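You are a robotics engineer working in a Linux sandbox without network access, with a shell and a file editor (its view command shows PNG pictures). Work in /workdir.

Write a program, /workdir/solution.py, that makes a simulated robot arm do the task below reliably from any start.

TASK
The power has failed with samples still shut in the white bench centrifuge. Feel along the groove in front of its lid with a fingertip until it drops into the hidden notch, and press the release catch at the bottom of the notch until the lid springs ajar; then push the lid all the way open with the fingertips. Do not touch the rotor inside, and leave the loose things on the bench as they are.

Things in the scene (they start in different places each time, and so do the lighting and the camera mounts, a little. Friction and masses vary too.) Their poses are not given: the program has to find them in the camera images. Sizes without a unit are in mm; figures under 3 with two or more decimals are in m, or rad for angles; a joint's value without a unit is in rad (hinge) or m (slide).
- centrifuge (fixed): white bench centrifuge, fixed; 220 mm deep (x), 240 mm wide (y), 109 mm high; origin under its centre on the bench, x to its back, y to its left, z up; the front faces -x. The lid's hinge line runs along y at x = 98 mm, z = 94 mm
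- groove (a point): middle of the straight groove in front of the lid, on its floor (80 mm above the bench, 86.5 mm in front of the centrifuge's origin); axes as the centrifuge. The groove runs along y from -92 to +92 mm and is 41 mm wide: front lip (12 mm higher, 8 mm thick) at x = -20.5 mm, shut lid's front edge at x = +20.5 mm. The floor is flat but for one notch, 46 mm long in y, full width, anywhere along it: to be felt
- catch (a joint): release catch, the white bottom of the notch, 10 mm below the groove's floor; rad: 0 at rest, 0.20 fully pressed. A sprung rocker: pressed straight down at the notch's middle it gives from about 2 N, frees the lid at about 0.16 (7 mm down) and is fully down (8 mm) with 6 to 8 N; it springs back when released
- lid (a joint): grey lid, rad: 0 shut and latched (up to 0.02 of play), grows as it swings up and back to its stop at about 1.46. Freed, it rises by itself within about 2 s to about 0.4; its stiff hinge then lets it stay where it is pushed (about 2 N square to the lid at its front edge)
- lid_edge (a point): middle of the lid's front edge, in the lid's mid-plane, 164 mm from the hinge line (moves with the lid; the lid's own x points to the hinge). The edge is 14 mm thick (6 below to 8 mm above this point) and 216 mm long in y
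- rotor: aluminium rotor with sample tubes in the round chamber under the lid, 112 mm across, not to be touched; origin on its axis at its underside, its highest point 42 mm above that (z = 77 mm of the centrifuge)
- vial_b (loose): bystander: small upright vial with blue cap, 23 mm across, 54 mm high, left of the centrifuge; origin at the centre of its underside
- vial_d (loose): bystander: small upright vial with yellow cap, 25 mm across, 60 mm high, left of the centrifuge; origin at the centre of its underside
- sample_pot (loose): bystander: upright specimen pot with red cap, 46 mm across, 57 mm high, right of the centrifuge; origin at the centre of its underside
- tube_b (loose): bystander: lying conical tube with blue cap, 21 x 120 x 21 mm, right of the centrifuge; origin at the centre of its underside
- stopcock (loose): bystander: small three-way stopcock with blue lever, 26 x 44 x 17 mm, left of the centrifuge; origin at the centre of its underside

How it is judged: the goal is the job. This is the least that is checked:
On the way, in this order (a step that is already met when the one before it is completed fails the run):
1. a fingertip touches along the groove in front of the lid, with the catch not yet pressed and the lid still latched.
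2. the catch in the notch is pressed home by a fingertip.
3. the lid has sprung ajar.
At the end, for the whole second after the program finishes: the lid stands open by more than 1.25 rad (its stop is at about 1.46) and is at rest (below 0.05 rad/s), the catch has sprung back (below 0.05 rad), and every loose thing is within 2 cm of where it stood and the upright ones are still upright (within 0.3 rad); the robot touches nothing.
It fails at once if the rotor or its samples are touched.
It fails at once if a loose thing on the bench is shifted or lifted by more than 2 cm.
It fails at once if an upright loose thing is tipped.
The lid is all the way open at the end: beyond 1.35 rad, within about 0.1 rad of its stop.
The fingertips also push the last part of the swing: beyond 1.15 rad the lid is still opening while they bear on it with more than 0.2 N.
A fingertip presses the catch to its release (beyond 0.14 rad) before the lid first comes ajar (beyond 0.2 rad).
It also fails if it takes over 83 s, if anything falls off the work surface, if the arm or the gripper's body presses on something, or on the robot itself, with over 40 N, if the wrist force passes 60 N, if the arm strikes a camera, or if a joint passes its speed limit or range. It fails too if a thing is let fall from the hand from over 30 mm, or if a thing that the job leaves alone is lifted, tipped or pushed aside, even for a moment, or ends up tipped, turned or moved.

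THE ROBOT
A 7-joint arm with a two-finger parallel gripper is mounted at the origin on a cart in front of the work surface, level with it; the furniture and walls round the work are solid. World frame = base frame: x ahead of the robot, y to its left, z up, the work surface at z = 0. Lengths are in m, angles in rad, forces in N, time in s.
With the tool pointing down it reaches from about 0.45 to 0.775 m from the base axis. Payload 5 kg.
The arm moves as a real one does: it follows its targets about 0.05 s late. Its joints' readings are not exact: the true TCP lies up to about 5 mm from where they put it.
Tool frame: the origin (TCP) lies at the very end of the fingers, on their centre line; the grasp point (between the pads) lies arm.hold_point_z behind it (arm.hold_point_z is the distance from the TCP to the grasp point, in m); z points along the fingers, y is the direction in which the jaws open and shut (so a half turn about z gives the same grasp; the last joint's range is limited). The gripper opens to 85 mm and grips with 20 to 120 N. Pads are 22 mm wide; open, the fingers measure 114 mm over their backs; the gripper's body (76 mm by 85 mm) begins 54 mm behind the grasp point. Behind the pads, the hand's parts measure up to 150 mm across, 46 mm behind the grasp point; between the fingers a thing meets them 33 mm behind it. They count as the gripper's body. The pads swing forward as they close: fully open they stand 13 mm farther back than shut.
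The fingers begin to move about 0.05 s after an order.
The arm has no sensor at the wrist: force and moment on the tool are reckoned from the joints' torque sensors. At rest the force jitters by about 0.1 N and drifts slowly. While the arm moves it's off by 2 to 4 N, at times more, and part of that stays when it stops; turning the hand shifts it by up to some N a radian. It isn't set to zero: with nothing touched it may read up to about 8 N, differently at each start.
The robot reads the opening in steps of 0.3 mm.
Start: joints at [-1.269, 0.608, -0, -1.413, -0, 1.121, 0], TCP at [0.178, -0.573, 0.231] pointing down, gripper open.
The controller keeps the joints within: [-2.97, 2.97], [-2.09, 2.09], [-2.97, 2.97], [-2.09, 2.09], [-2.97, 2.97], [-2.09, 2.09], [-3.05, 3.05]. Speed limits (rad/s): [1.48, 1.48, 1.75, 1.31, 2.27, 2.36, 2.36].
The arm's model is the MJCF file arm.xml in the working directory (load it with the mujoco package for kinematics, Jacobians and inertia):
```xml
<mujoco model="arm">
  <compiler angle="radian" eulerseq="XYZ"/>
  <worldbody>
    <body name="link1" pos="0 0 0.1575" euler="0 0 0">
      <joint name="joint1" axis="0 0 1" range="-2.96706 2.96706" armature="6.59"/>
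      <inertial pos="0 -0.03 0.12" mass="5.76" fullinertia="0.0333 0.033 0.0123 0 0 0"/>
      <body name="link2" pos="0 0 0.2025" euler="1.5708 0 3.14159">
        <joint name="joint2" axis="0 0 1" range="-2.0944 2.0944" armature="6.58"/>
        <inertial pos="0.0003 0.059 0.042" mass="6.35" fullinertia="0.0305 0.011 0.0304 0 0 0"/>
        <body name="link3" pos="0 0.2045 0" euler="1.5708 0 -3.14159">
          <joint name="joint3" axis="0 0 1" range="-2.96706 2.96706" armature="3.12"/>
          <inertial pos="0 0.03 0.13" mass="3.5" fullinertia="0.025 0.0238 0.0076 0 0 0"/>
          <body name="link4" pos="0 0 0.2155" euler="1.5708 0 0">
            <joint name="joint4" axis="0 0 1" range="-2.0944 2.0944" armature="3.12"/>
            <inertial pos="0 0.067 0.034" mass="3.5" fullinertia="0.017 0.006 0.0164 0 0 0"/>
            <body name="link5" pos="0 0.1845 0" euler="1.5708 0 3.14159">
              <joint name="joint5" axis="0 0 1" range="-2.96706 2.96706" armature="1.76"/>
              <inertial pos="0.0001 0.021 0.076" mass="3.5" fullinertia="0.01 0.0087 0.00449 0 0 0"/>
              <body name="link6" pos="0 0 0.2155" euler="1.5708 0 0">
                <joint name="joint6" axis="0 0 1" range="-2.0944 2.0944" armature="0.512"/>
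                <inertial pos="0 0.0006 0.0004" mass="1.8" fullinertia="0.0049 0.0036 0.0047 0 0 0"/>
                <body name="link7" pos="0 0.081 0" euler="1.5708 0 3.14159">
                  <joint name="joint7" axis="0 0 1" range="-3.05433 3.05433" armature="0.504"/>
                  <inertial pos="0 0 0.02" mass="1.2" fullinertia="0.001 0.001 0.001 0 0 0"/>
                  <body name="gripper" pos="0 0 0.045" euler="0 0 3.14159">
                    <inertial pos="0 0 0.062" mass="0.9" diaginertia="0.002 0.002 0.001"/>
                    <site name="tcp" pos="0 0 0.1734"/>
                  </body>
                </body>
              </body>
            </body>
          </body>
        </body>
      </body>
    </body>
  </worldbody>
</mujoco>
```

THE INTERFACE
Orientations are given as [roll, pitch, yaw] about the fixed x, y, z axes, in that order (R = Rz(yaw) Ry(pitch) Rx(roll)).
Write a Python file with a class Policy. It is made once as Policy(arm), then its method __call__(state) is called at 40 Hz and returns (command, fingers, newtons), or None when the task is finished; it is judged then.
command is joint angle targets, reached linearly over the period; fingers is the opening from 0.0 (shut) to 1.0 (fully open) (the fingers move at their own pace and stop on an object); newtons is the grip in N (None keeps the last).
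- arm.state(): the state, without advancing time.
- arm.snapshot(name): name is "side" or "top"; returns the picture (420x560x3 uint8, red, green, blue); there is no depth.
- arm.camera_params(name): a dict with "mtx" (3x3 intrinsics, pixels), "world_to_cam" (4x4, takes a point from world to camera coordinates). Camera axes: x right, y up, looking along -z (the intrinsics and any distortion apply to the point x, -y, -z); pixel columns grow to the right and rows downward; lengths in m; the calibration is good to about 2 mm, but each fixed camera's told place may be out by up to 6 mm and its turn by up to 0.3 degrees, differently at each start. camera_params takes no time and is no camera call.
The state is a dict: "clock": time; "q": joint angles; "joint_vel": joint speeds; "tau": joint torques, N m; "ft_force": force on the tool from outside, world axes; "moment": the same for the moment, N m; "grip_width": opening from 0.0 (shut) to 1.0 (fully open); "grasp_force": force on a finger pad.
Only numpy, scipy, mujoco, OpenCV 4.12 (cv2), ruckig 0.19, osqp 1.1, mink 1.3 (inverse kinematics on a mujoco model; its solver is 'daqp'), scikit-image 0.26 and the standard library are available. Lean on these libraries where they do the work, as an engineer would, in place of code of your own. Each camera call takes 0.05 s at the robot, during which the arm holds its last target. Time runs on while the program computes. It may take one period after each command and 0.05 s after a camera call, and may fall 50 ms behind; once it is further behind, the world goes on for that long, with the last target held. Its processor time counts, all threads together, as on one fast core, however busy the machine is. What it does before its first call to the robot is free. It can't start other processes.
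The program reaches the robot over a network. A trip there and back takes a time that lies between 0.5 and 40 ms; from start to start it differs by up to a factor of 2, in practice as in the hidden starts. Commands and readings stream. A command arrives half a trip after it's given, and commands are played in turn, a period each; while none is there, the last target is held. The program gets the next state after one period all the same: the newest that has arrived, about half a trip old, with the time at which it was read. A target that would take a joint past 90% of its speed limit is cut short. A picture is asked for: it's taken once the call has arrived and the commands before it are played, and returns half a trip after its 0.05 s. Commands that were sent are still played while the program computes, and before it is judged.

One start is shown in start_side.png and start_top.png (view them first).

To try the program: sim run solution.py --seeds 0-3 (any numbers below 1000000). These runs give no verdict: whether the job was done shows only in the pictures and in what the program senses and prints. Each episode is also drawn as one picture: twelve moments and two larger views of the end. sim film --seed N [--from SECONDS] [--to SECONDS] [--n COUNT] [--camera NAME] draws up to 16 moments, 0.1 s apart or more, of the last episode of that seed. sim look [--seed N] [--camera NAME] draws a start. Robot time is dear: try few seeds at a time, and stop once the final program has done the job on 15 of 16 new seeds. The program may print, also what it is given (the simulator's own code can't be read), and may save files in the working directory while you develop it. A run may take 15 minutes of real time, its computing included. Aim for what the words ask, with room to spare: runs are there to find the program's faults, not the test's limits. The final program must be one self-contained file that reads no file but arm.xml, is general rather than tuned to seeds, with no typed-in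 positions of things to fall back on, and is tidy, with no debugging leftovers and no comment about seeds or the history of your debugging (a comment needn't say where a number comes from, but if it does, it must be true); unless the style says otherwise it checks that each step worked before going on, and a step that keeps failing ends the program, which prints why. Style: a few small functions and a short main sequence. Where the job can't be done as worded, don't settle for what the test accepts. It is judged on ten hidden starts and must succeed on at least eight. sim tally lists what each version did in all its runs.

View /workdir/start_side.png

View /workdir/start_top.png

```bash
cd /workdir; ls -la; sim --help; sim run --help; sim look --help; nproc
```

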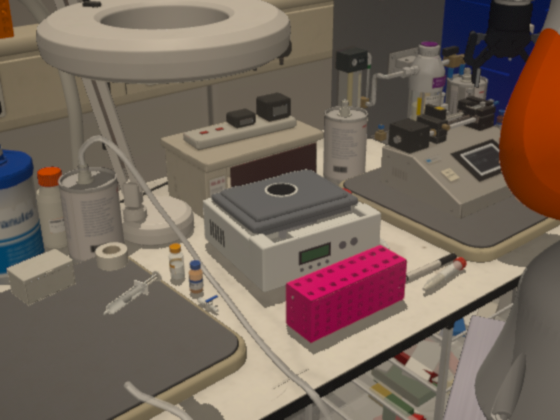

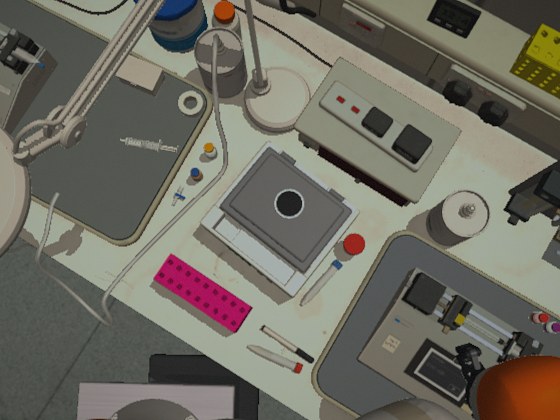

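```text
total 640
drwxr-xr-x  3 agent agent   4096 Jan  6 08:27 .
drwxr-xr-x 23 root  root    4096 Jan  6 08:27 ..
-rw-r--r--  1 agent agent   2247 Jan  1  1970 arm.xml
drwxr-xr-x  2 agent agent   4096 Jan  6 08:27 pics
-rw-r--r--  1 agent agent 267990 Jan  1  1970 start_side.png
-rw-r--r--  1 agent agent 368079 Jan  1  1970 start_top.png
usage: sim [-h] {run,look,film,tally} ...

positional arguments:
  {run,look,film,tally}

options:
  -h, --help            show this help message and exit
usage: sim run [-h] [--seeds SEEDS] [--film] program

positional arguments:
  program

options:
  -h, --help     show this help message and exit
  --seeds SEEDS
  --film
usage: sim look [-h] [--seed SEED] [--camera CAMERA]

options:
  -h, --help       show this help message and exit
  --seed SEED
  --camera CAMERA
4
```

```bash
cd /workdir; for s in 0 1 2 3 4 5; do sim look --seed $s; done; sim look --seed 0 --camera top; ls -la pics; sim tally
```

```text
picture: /workdir/pics/look_1.png
picture: /workdir/pics/look_2.png
picture: /workdir/pics/look_3.png
picture: /workdir/pics/look_4.png
picture: /workdir/pics/look_5.png
picture: /workdir/pics/look_6.png
picture: /workdir/pics/look_7.png
total 2032
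drwxr-xr-x 2 agent agent   4096 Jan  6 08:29 .
drwxr-xr-x 3 agent agent   4096 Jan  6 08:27 ..
-rw-r--r-- 1 agent agent 279862 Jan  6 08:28 look_1.png
-rw-r--r-- 1 agent agent 278086 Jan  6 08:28 look_2.png
-rw-r--r-- 1 agent agent 289436 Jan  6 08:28 look_3.png
-rw-r--r-- 1 agent agent 280898 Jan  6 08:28 look_4.png
-rw-r--r-- 1 agent agent 278951 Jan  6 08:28 look_5.png
-rw-r--r-- 1 agent agent 294851 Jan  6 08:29 look_6.png
-rw-r--r-- 1 agent agent 359787 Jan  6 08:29 look_7.png
no runs yet
```

```bash
cd /workdir; mkdir -p dev; cat > dev/grab.py <<'E'
import numpy as np, cv2, pickle, time, os
class Policy:
    def __init__(s, arm):
        s.arm=arm
    def __call__(s, st):
        a=s.arm
        d={n:(a.snapshot(n),a.camera_params(n)) for n in('top','side')}
        d['st']=st; d['h']=a.hold_point_z
        i=len([f for f in os.listdir('/workdir/dev') if f.endswith('.pkl')])
        pickle.dump(d,open('/workdir/dev/s%d_%d.pkl'%(i,os.getpid()),'wb'))
        print(i,st,d['top'][1],d['side'][1],a.hold_point_z)
        return None
E
sim run dev/grab.py --seeds 0-0; ls dev
python -c "
import cv2,numpy as np
I=[cv2.imread('pics/look_%d.png'%i) for i in range(1,7)]
cv2.imwrite('dev/m.png',np.vstack([np.hstack(I[:3]),np.hstack(I[3:])]))"
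```

View /workdir/dev/m.png

```text
seed 0: ran (1.42 s)
  peaks (forces smoothed over 0.04 s; joint_speed as a share of its limit): {'wrist_N': 0.02, 'joint_speed': 0.0}
  printed:
    0 {'clock': 0.0, 'q': array([-1.26900164e+00,  6.07799327e-01,  3.00825465e-06, -1.41319911e+00,
            9.23060105e-09,  1.12059525e+00,  2.85419798e-06]), 'joint_vel': array([-0.00044979, -0.00043755, -0.00053487,  0.00012086,  0.00029697,
            0.00129416,  0.00022537]), 'tau': array([ -1.2205064 , -59.78340399,  -1.46051146,  25.43150517,
            -0.98686282,  -0.35343982,   0.08864553]), 'ft_force': array([ 1.48340745,  1.58843675, -2.58008463]), 'moment': array([ 0.26590202, -0.12592002,  0.07459969]), 'grasp_force': 0.0, 'grip_width': 1.0008196721311475} {'mtx': array([[656.54651689,   0.        , 282.75366371],
           [  0.        , 656.54651689, 208.11605261],
           [  0.        ,   0.        ,   1.        ]]), 'world_to_cam': array([[ 0.0025664 , -0.99941296, -0.03416359, -0.21674821],
           [ 0.98464664, -0.00343744,  0.17452558, -0.53290518],
           [-0.17454056, -0.03408696,  0.98405979, -1.31246936],
           [ 0.        ,  0.        ,  0.        ,  1.        ]])} {'mtx': array([[735.8878723 ,   0.        , 279.55002695],
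           [  0.        , 735.8878723 , 195.63953362],
           [  0.        ,   0.        ,   1.        ]]), 'world_to_cam': array([[-0.93178485, -0.36276449, -0.01337627,  0.38304368],
           [ 0.14727668, -0.41145562,  0.89945197, -0.24956641],
           [-0.33179297,  0.83612571,  0.43681486, -0.9951864 ],
           [ 0.        ,  0.        ,  0.        ,  1.        ]])} 0.0187
1 run
grab.py
s0_1004.pkl
```

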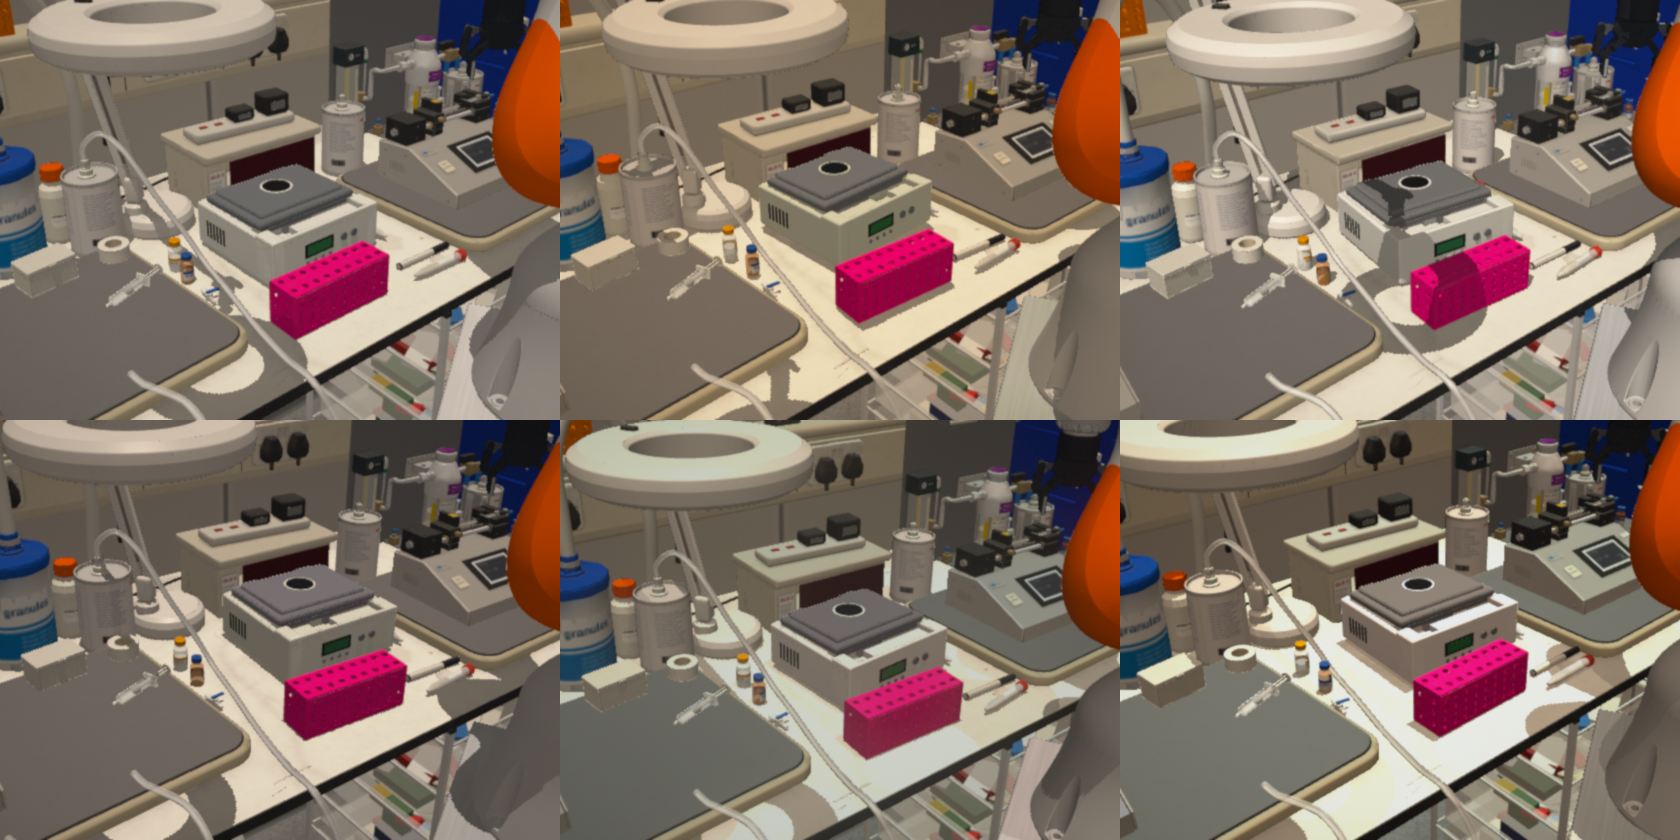

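```bash
cd /workdir; sed -i 's/print(i,st.*/print(i)/' dev/grab.py; for s in 1 2 3 4 5 6 7 8 9 10 11; do sim run dev/grab.py --seeds $s-$s | head -1; done; ls dev
cat > dev/common.py <<'E'
import pickle,glob,numpy as np,cv2
def load():
    fs=sorted(glob.glob('/workdir/dev/s*_*.pkl'),key=lambda f:int(f.split('/s')[-1].split('_')[0]))
    return [pickle.load(open(f,'rb')) for f in fs]
E
cd dev; python -c "
from common import *
D=load()
I=[cv2.resize(d['top'][0][120:320,180:400,::-1],None,fx=2.2,fy=2.2,interpolation=cv2.INTER_CUBIC) for d in D]
cv2.imwrite('m.png',np.vstack([np.hstack(I[i:i+4]) for i in (0,4,8)]))
cv2.imwrite('m2.png',np.hstack([cv2.resize(D[1]['top'][0][120:320,180:380,::-1],None,fx=4.5,fy=4.5,interpolation=cv2.INTER_CUBIC),cv2.resize(D[1]['side'][0][120:320,180:380,::-1],None,fx=4.5,fy=4.5,interpolation=cv2.INTER_CUBIC)]))
for d in D:
  for n in('top','side'): print(np.linalg.inv(d[n][1]['world_to_cam'])[:3,3].round(3),end=' ')
  print()
"
```

View /workdir/dev/m.png

View /workdir/dev/m2.png

```text
seed 1: ran (1.42 s)
seed 2: ran (1.43 s)
seed 3: ran (1.43 s)
seed 4: ran (1.42 s)
seed 5: ran (1.43 s)
seed 6: ran (1.42 s)
seed 7: ran (1.42 s)
seed 8: ran (1.43 s)
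seed 9: ran (1.42 s)
seed 10: ran (1.42 s)
seed 11: ran (1.42 s)
grab.py
m.png
s0_1004.pkl
s10_1157.pkl
s11_1170.pkl
s1_1040.pkl
s2_1053.pkl
s3_1066.pkl
s4_1079.pkl
s5_1092.pkl
s6_1105.pkl
s7_1118.pkl
s8_1131.pkl
s9_1144.pkl
[ 0.296 -0.263  1.377] [0.063 0.868 0.664] 
[ 0.296 -0.274  1.373] [0.081 0.873 0.688] 
[ 0.282 -0.281  1.402] [0.086 0.868 0.683] 
[ 0.297 -0.282  1.396] [0.063 0.866 0.679] 
[ 0.298 -0.276  1.369] [0.07  0.875 0.688] 
[ 0.273 -0.275  1.399] [0.092 0.863 0.673] 
[ 0.28  -0.294  1.4  ] [0.066 0.863 0.689] 
[ 0.297 -0.265  1.369] [0.065 0.849 0.659] 
[ 0.271 -0.269  1.391] [0.092 0.876 0.681] 
[ 0.27  -0.28   1.397] [0.082 0.849 0.671] 
[ 0.285 -0.279  1.403] [0.078 0.889 0.664] 
[ 0.274 -0.277  1.371] [0.069 0.866 0.669]
```

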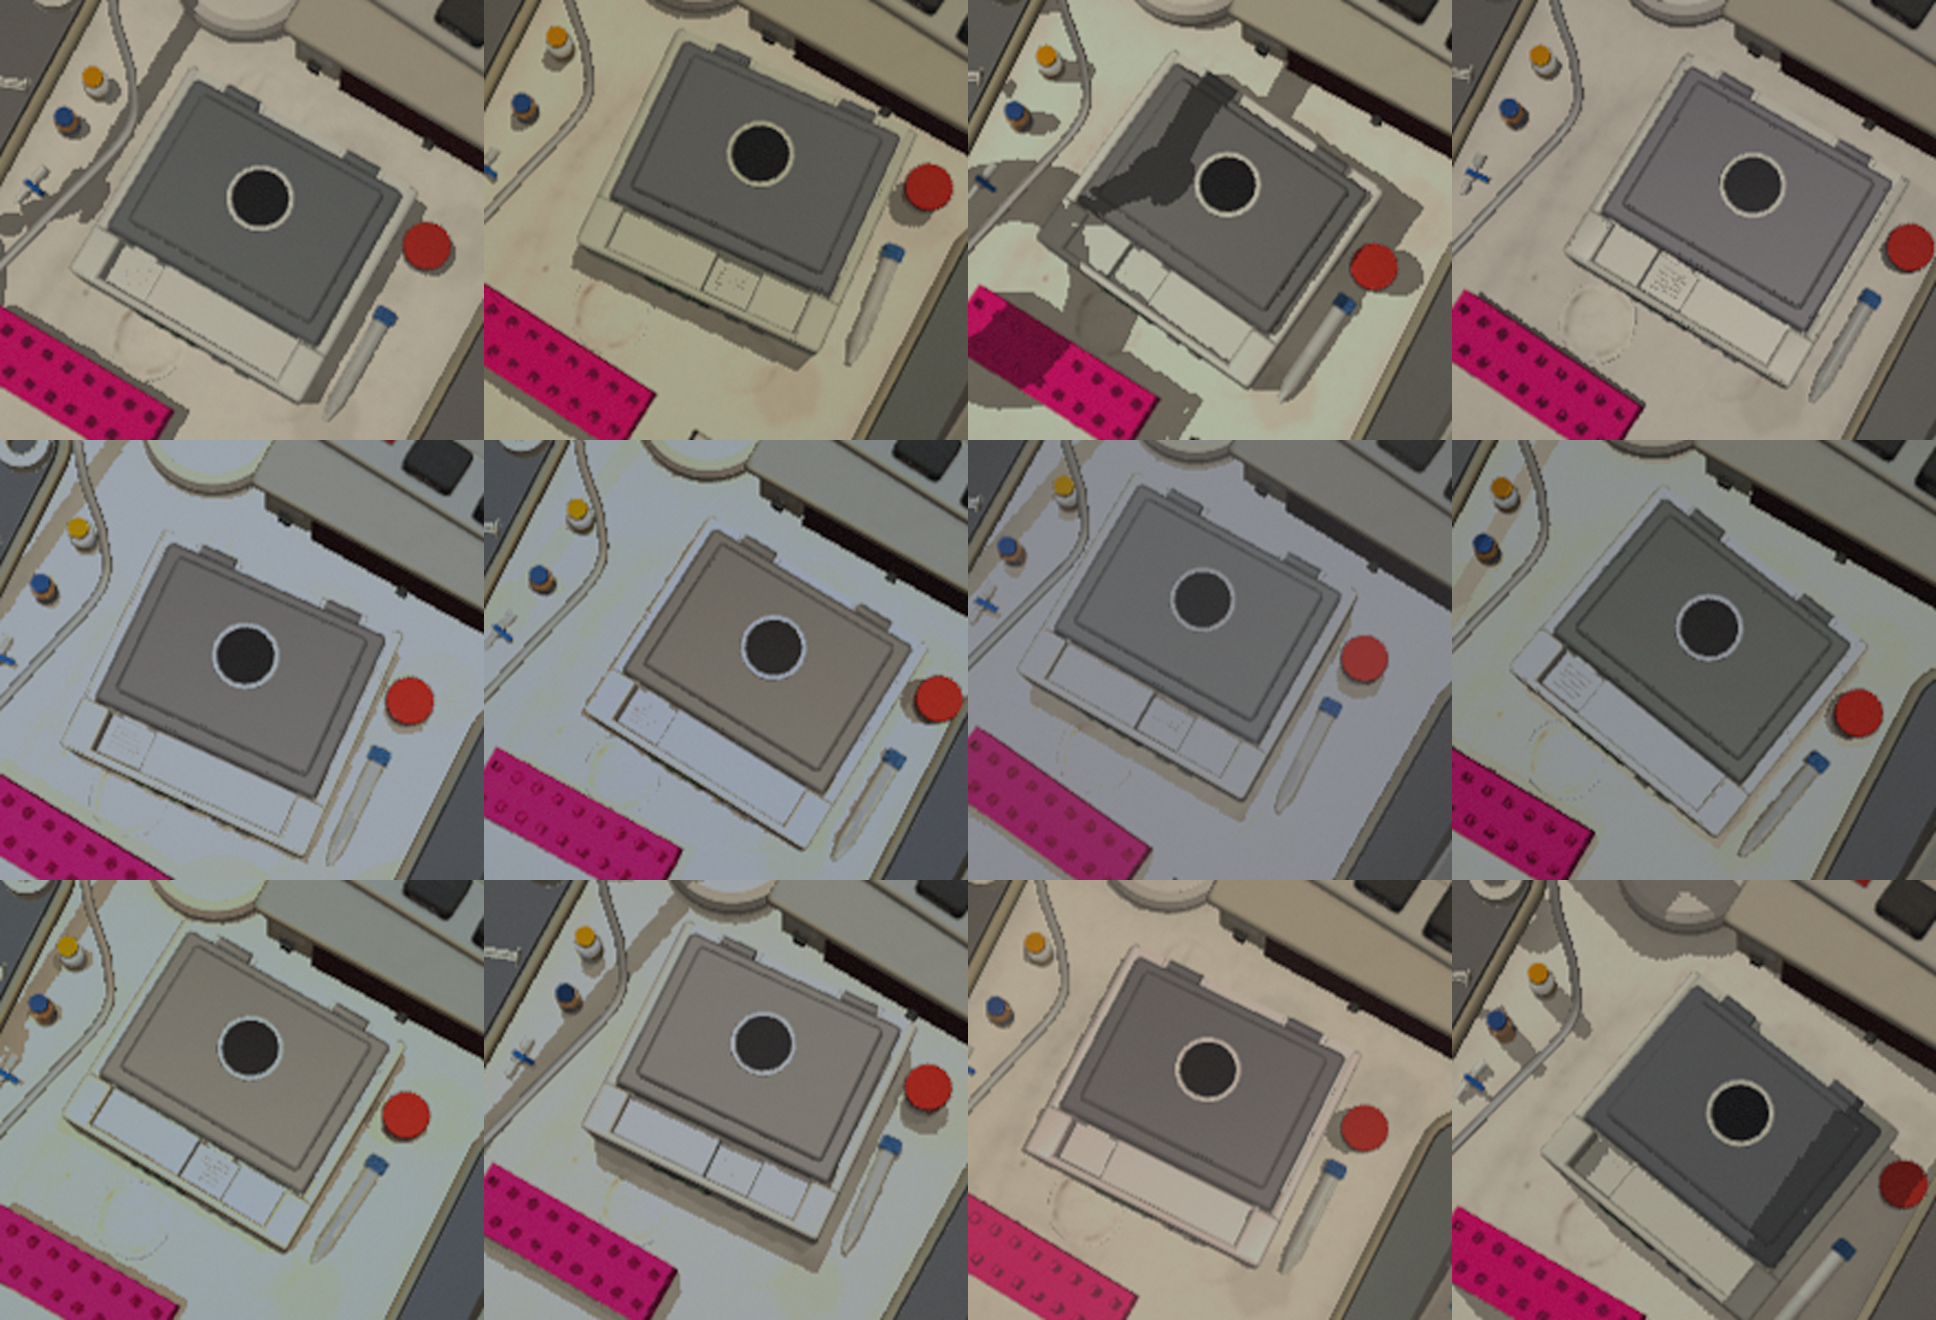

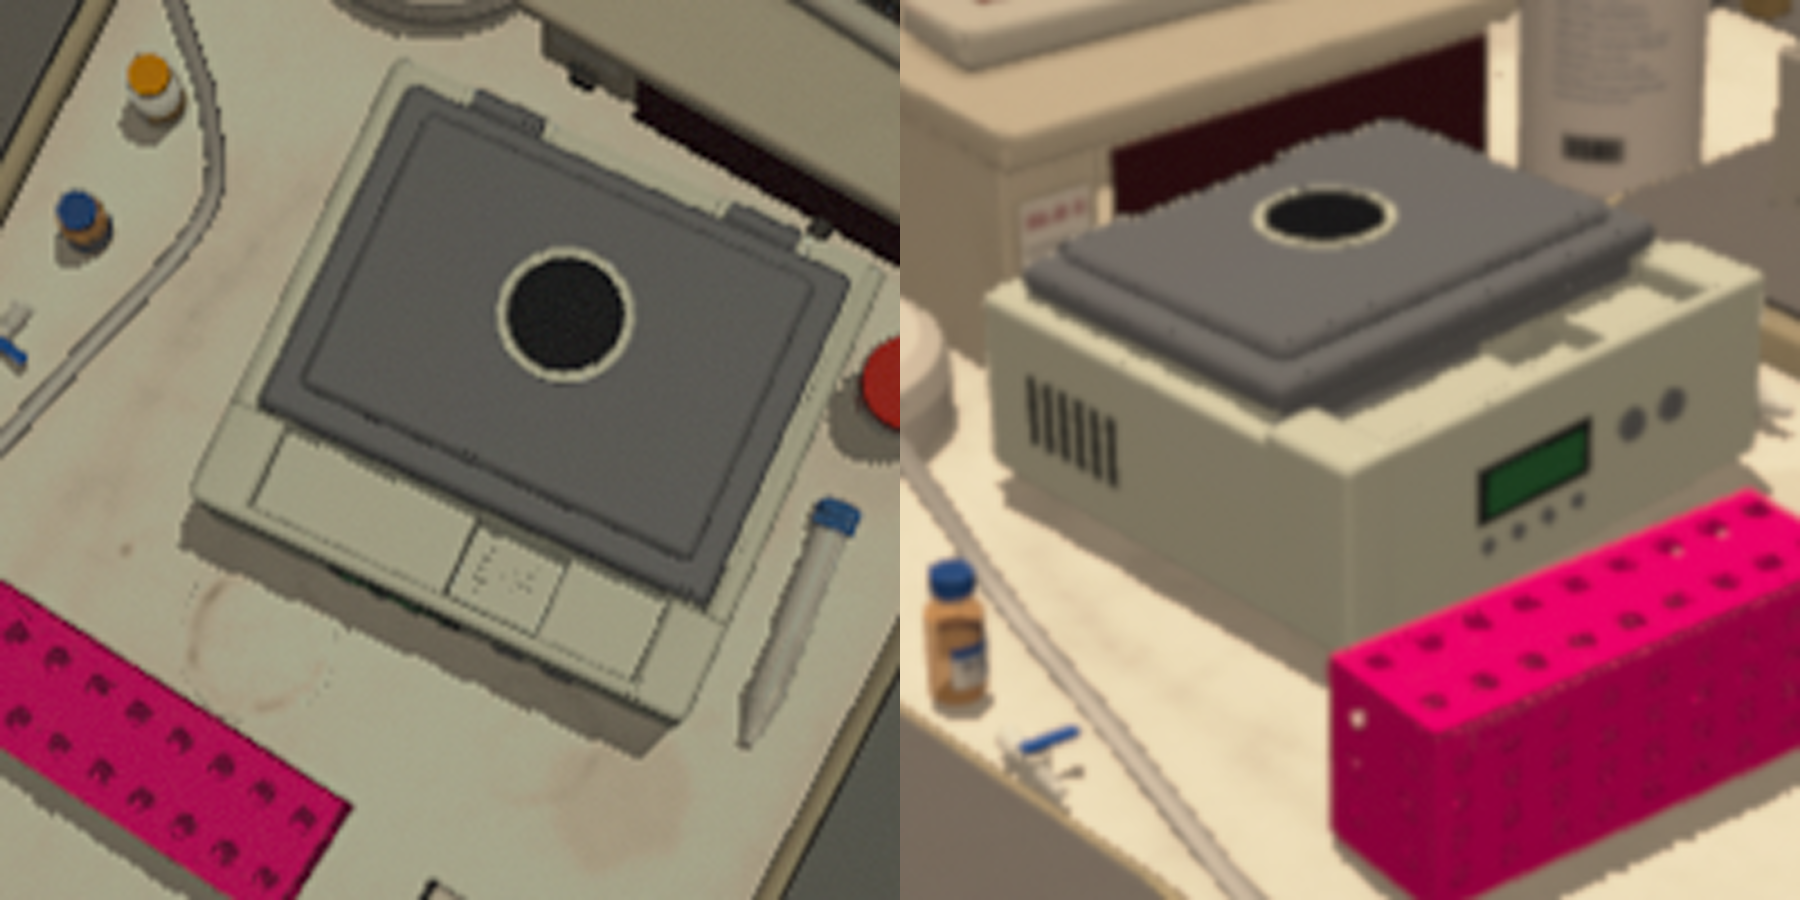

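```bash
cd /workdir/dev; cat > v0.py <<'E'
from common import *
import time
def project(cam,P):
    c=(P@cam['world_to_cam'][:3,:3].T+cam['world_to_cam'][:3,3])*[1,-1,-1]
    u=c@cam['mtx'].T
    return u[...,:2]/u[...,2:]
def sample(img,cam,P):
    u=project(cam,P).astype(np.float32)
    return cv2.remap(img,u[...,0],u[...,1],cv2.INTER_CUBIC)
D=load()
out=[];
for d in D:
    res=[]
    for n in('top','side'):
        img,cam=d[n]
        g=np.log(img.mean(2).astype(np.float32)+8)
        X,Y=np.meshgrid(np.arange(.3,.8,.001),np.arange(-.5,.1,.001),indexing='ij')
        R=sample(g,cam,np.dstack([X,Y,0*X+.109]))
        r=np.hypot(*np.mgrid[-36:37,-36:37])
        T=np.where(r<25,0,np.where(r<30,1,.6)).astype(np.float32)
        M=cv2.matchTemplate(R,T,cv2.TM_CCOEFF_NORMED)
        i,j=np.unravel_index(M.argmax(),M.shape)
        res.append((X[i+36,j+36],Y[i+36,j+36]))
        print(n,np.round(res[-1],3),M.max().round(2),end=' ')
    print(np.hypot(*res[0]).round(3),(np.subtract(*res)*1e3).round())
    img,cam=d['top']
    c=res[0]
    best=[]
    for a in np.radians(np.arange(-60,0,.25)):
        ex=np.array([np.cos(a),np.sin(a),0]);ey=np.array([-ex[1],ex[0],0])
        U,V=np.meshgrid(np.arange(-.1,.1,.002),np.arange(-.13,.13,.001),indexing='ij')
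        R=sample(img.mean(2).astype(np.float32),cam,np.r_[c,.102]+U[...,None]*ex+V[...,None]*ey)
        best.append(((np.diff(R.mean(0))**2).sum()+(np.diff(R.mean(1))**2).sum()/2,a))
    a=max(best)[1];print('   yaw',np.degrees(a), np.degrees(np.arctan2(c[1],c[0])))
    ex=np.array([np.cos(a),np.sin(a),0]);ey=np.array([-ex[1],ex[0],0])
    U,V=np.meshgrid(np.arange(.15,-.15,-.0005),np.arange(.15,-.15,-.0005),indexing='ij')
    out.append(sample(img,cam,np.r_[c,.102]+U[...,None]*ex+V[...,None]*ey))
m=np.mean(out,0)
cv2.imwrite('m.png',cv2.resize(m[...,::-1]*1.4,None,fx=2,fy=2))
g=m.mean(2)
px=g[:,230:260].mean(1);py=g[200:230].mean(0)
from scipy.signal import find_peaks
for p in(px,py,g[:,295:305].mean(1),g[295:305].mean(0)):
    dd=np.diff(p);k=find_peaks(abs(dd),height=1.5)[0];print([(round(150-(i+.5)/2,1),round(dd[i],1)) for i in k])
d=D[0];img,cam=d['top']
a=np.radians(-28);ex=np.array([np.cos(a),np.sin(a),0]);ey=np.array([-ex[1],ex[0],0])
E
python v0.py | sed 's/np.float64//g'
```

View /workdir/dev/m.png

```text
top [ 0.518 -0.249] 0.96 side [ 0.507 -0.232] 0.85 0.575 [ 11. -17.]
   yaw -29.999999999999996 -25.67336006955607
top [ 0.524 -0.281] 0.96 side [ 0.528 -0.294] 0.87 0.595 [-4. 13.]
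   yaw -26.0 -28.202858983189007
top [ 0.514 -0.262] 0.94 side [ 0.512 -0.25 ] 0.85 0.577 [  2. -12.]
   yaw -37.0 -27.009195610189888
top [ 0.51  -0.298] 0.94 side [ 0.515 -0.31 ] 0.87 0.591 [-5. 12.]
   yaw -31.750000000000004 -30.298330243692092
top [ 0.505 -0.257] 0.95 side [ 0.509 -0.251] 0.88 0.567 [-4. -6.]
   yaw -26.5 -26.97203881934624
top [ 0.498 -0.291] 0.95 side [ 0.501 -0.294] 0.87 0.577 [-3.  3.]
   yaw -33.25 -30.299339274203117
top [ 0.531 -0.248] 0.94 side [ 0.532 -0.252] 0.87 0.586 [-1.  4.]
   yaw -28.25 -25.03461199506318
top [ 0.505 -0.28 ] 0.95 side [ 0.507 -0.282] 0.89 0.577 [-2.  2.]
   yaw -39.75 -29.006415902270025
top [ 0.538 -0.264] 0.93 side [ 0.541 -0.282] 0.89 0.599 [-3. 18.]
   yaw -32.5 -26.137478670244555
top [ 0.542 -0.264] 0.93 side [ 0.532 -0.243] 0.87 0.603 [ 10. -21.]
   yaw -25.5 -25.9700125462501
top [ 0.51  -0.263] 0.96 side [ 0.509 -0.254] 0.89 0.574 [ 1. -9.]
   yaw -28.25 -27.279536721261643
top [ 0.485 -0.284] 0.95 side [ 0.507 -0.292] 0.88 0.562 [-22.   8.]
   yaw -38.75 -30.35183220008307
[((144.8), (-1.9)), ((135.8), (-2.1)), ((134.8), (-2.1)), ((120.2), (2.3)), ((113.8), (3.5)), ((105.2), (2.4)), ((68.8), (-14.2)), ((65.2), (4.6)), ((60.8), (-4.3)), ((57.2), (4.4)), ((20.8), (2.1)), ((15.2), (-2.2)), ((-14.2), (1.7)), ((-19.2), (-2.1)), ((-72.8), (-4.6)), ((-76.8), (5.8)), ((-88.8), (-5.7)), ((-92.2), (14.1)), ((-96.8), (1.7)), ((-130.8), (-6.4)), ((-133.8), (7.2)), ((-139.8), (-18.2)), ((-143.8), (11.7))]
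[((129.2), (1.8)), ((117.8), (-6.0)), ((114.8), (5.1)), ((107.2), (-12.7)), ((103.8), (3.3)), ((95.2), (-3.9)), ((91.8), (2.8)), ((-91.2), (-4.5)), ((-94.2), (5.8)), ((-105.2), (-4.8)), ((-108.2), (13.2)), ((-118.8), (-7.4)), ((-122.2), (2.5))]
[((142.2), (-2.9)), ((138.8), (-1.8)), ((135.2), (-2.1)), ((128.2), (1.9)), ((119.2), (3.0)), ((114.2), (2.0)), ((113.2), (2.2)), ((105.8), (1.9)), ((101.2), (2.5)), ((92.8), (1.9)), ((77.8), (1.5)), ((68.2), (-14.6)), ((65.2), (4.7)), ((60.8), (-4.2)), ((57.2), (4.2)), ((30.8), (10.6)), ((26.8), (-22.7)), ((23.2), (2.7)), ((-20.8), (-1.6)), ((-24.8), (19.3)), ((-28.8), (-12.6)), ((-72.8), (-4.8)), ((-76.8), (6.3)), ((-88.8), (-5.6)), ((-92.2), (13.1)), ((-96.2), (2.3)), ((-130.8), (-5.0)), ((-133.8), (6.7)), ((-139.8), (-17.8)), ((-143.8), (12.2))]
[((146.8), (1.5)), ((139.2), (3.2)), ((118.2), (-5.1)), ((114.8), (4.1)), ((107.2), (-13.3)), ((103.8), (3.6)), ((95.2), (-4.4)), ((91.8), (3.3)), ((30.8), (13.1)), ((26.2), (-20.5)), ((-21.8), (-2.3)), ((-24.8), (24.6)), ((-28.8), (-11.8)), ((-91.2), (-4.8)), ((-94.2), (6.5)), ((-105.2), (-6.0)), ((-108.2), (15.0)), ((-113.2), (1.7)), ((-118.8), (-7.9)), ((-122.2), (2.8)), ((-136.8), (-3.0)), ((-137.8), (-2.9))]
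[ WARN:0@14.613] global loadsave.cpp:1063 imwrite_ Unsupported depth image for selected encoder is fallbacked to CV_8U.
```

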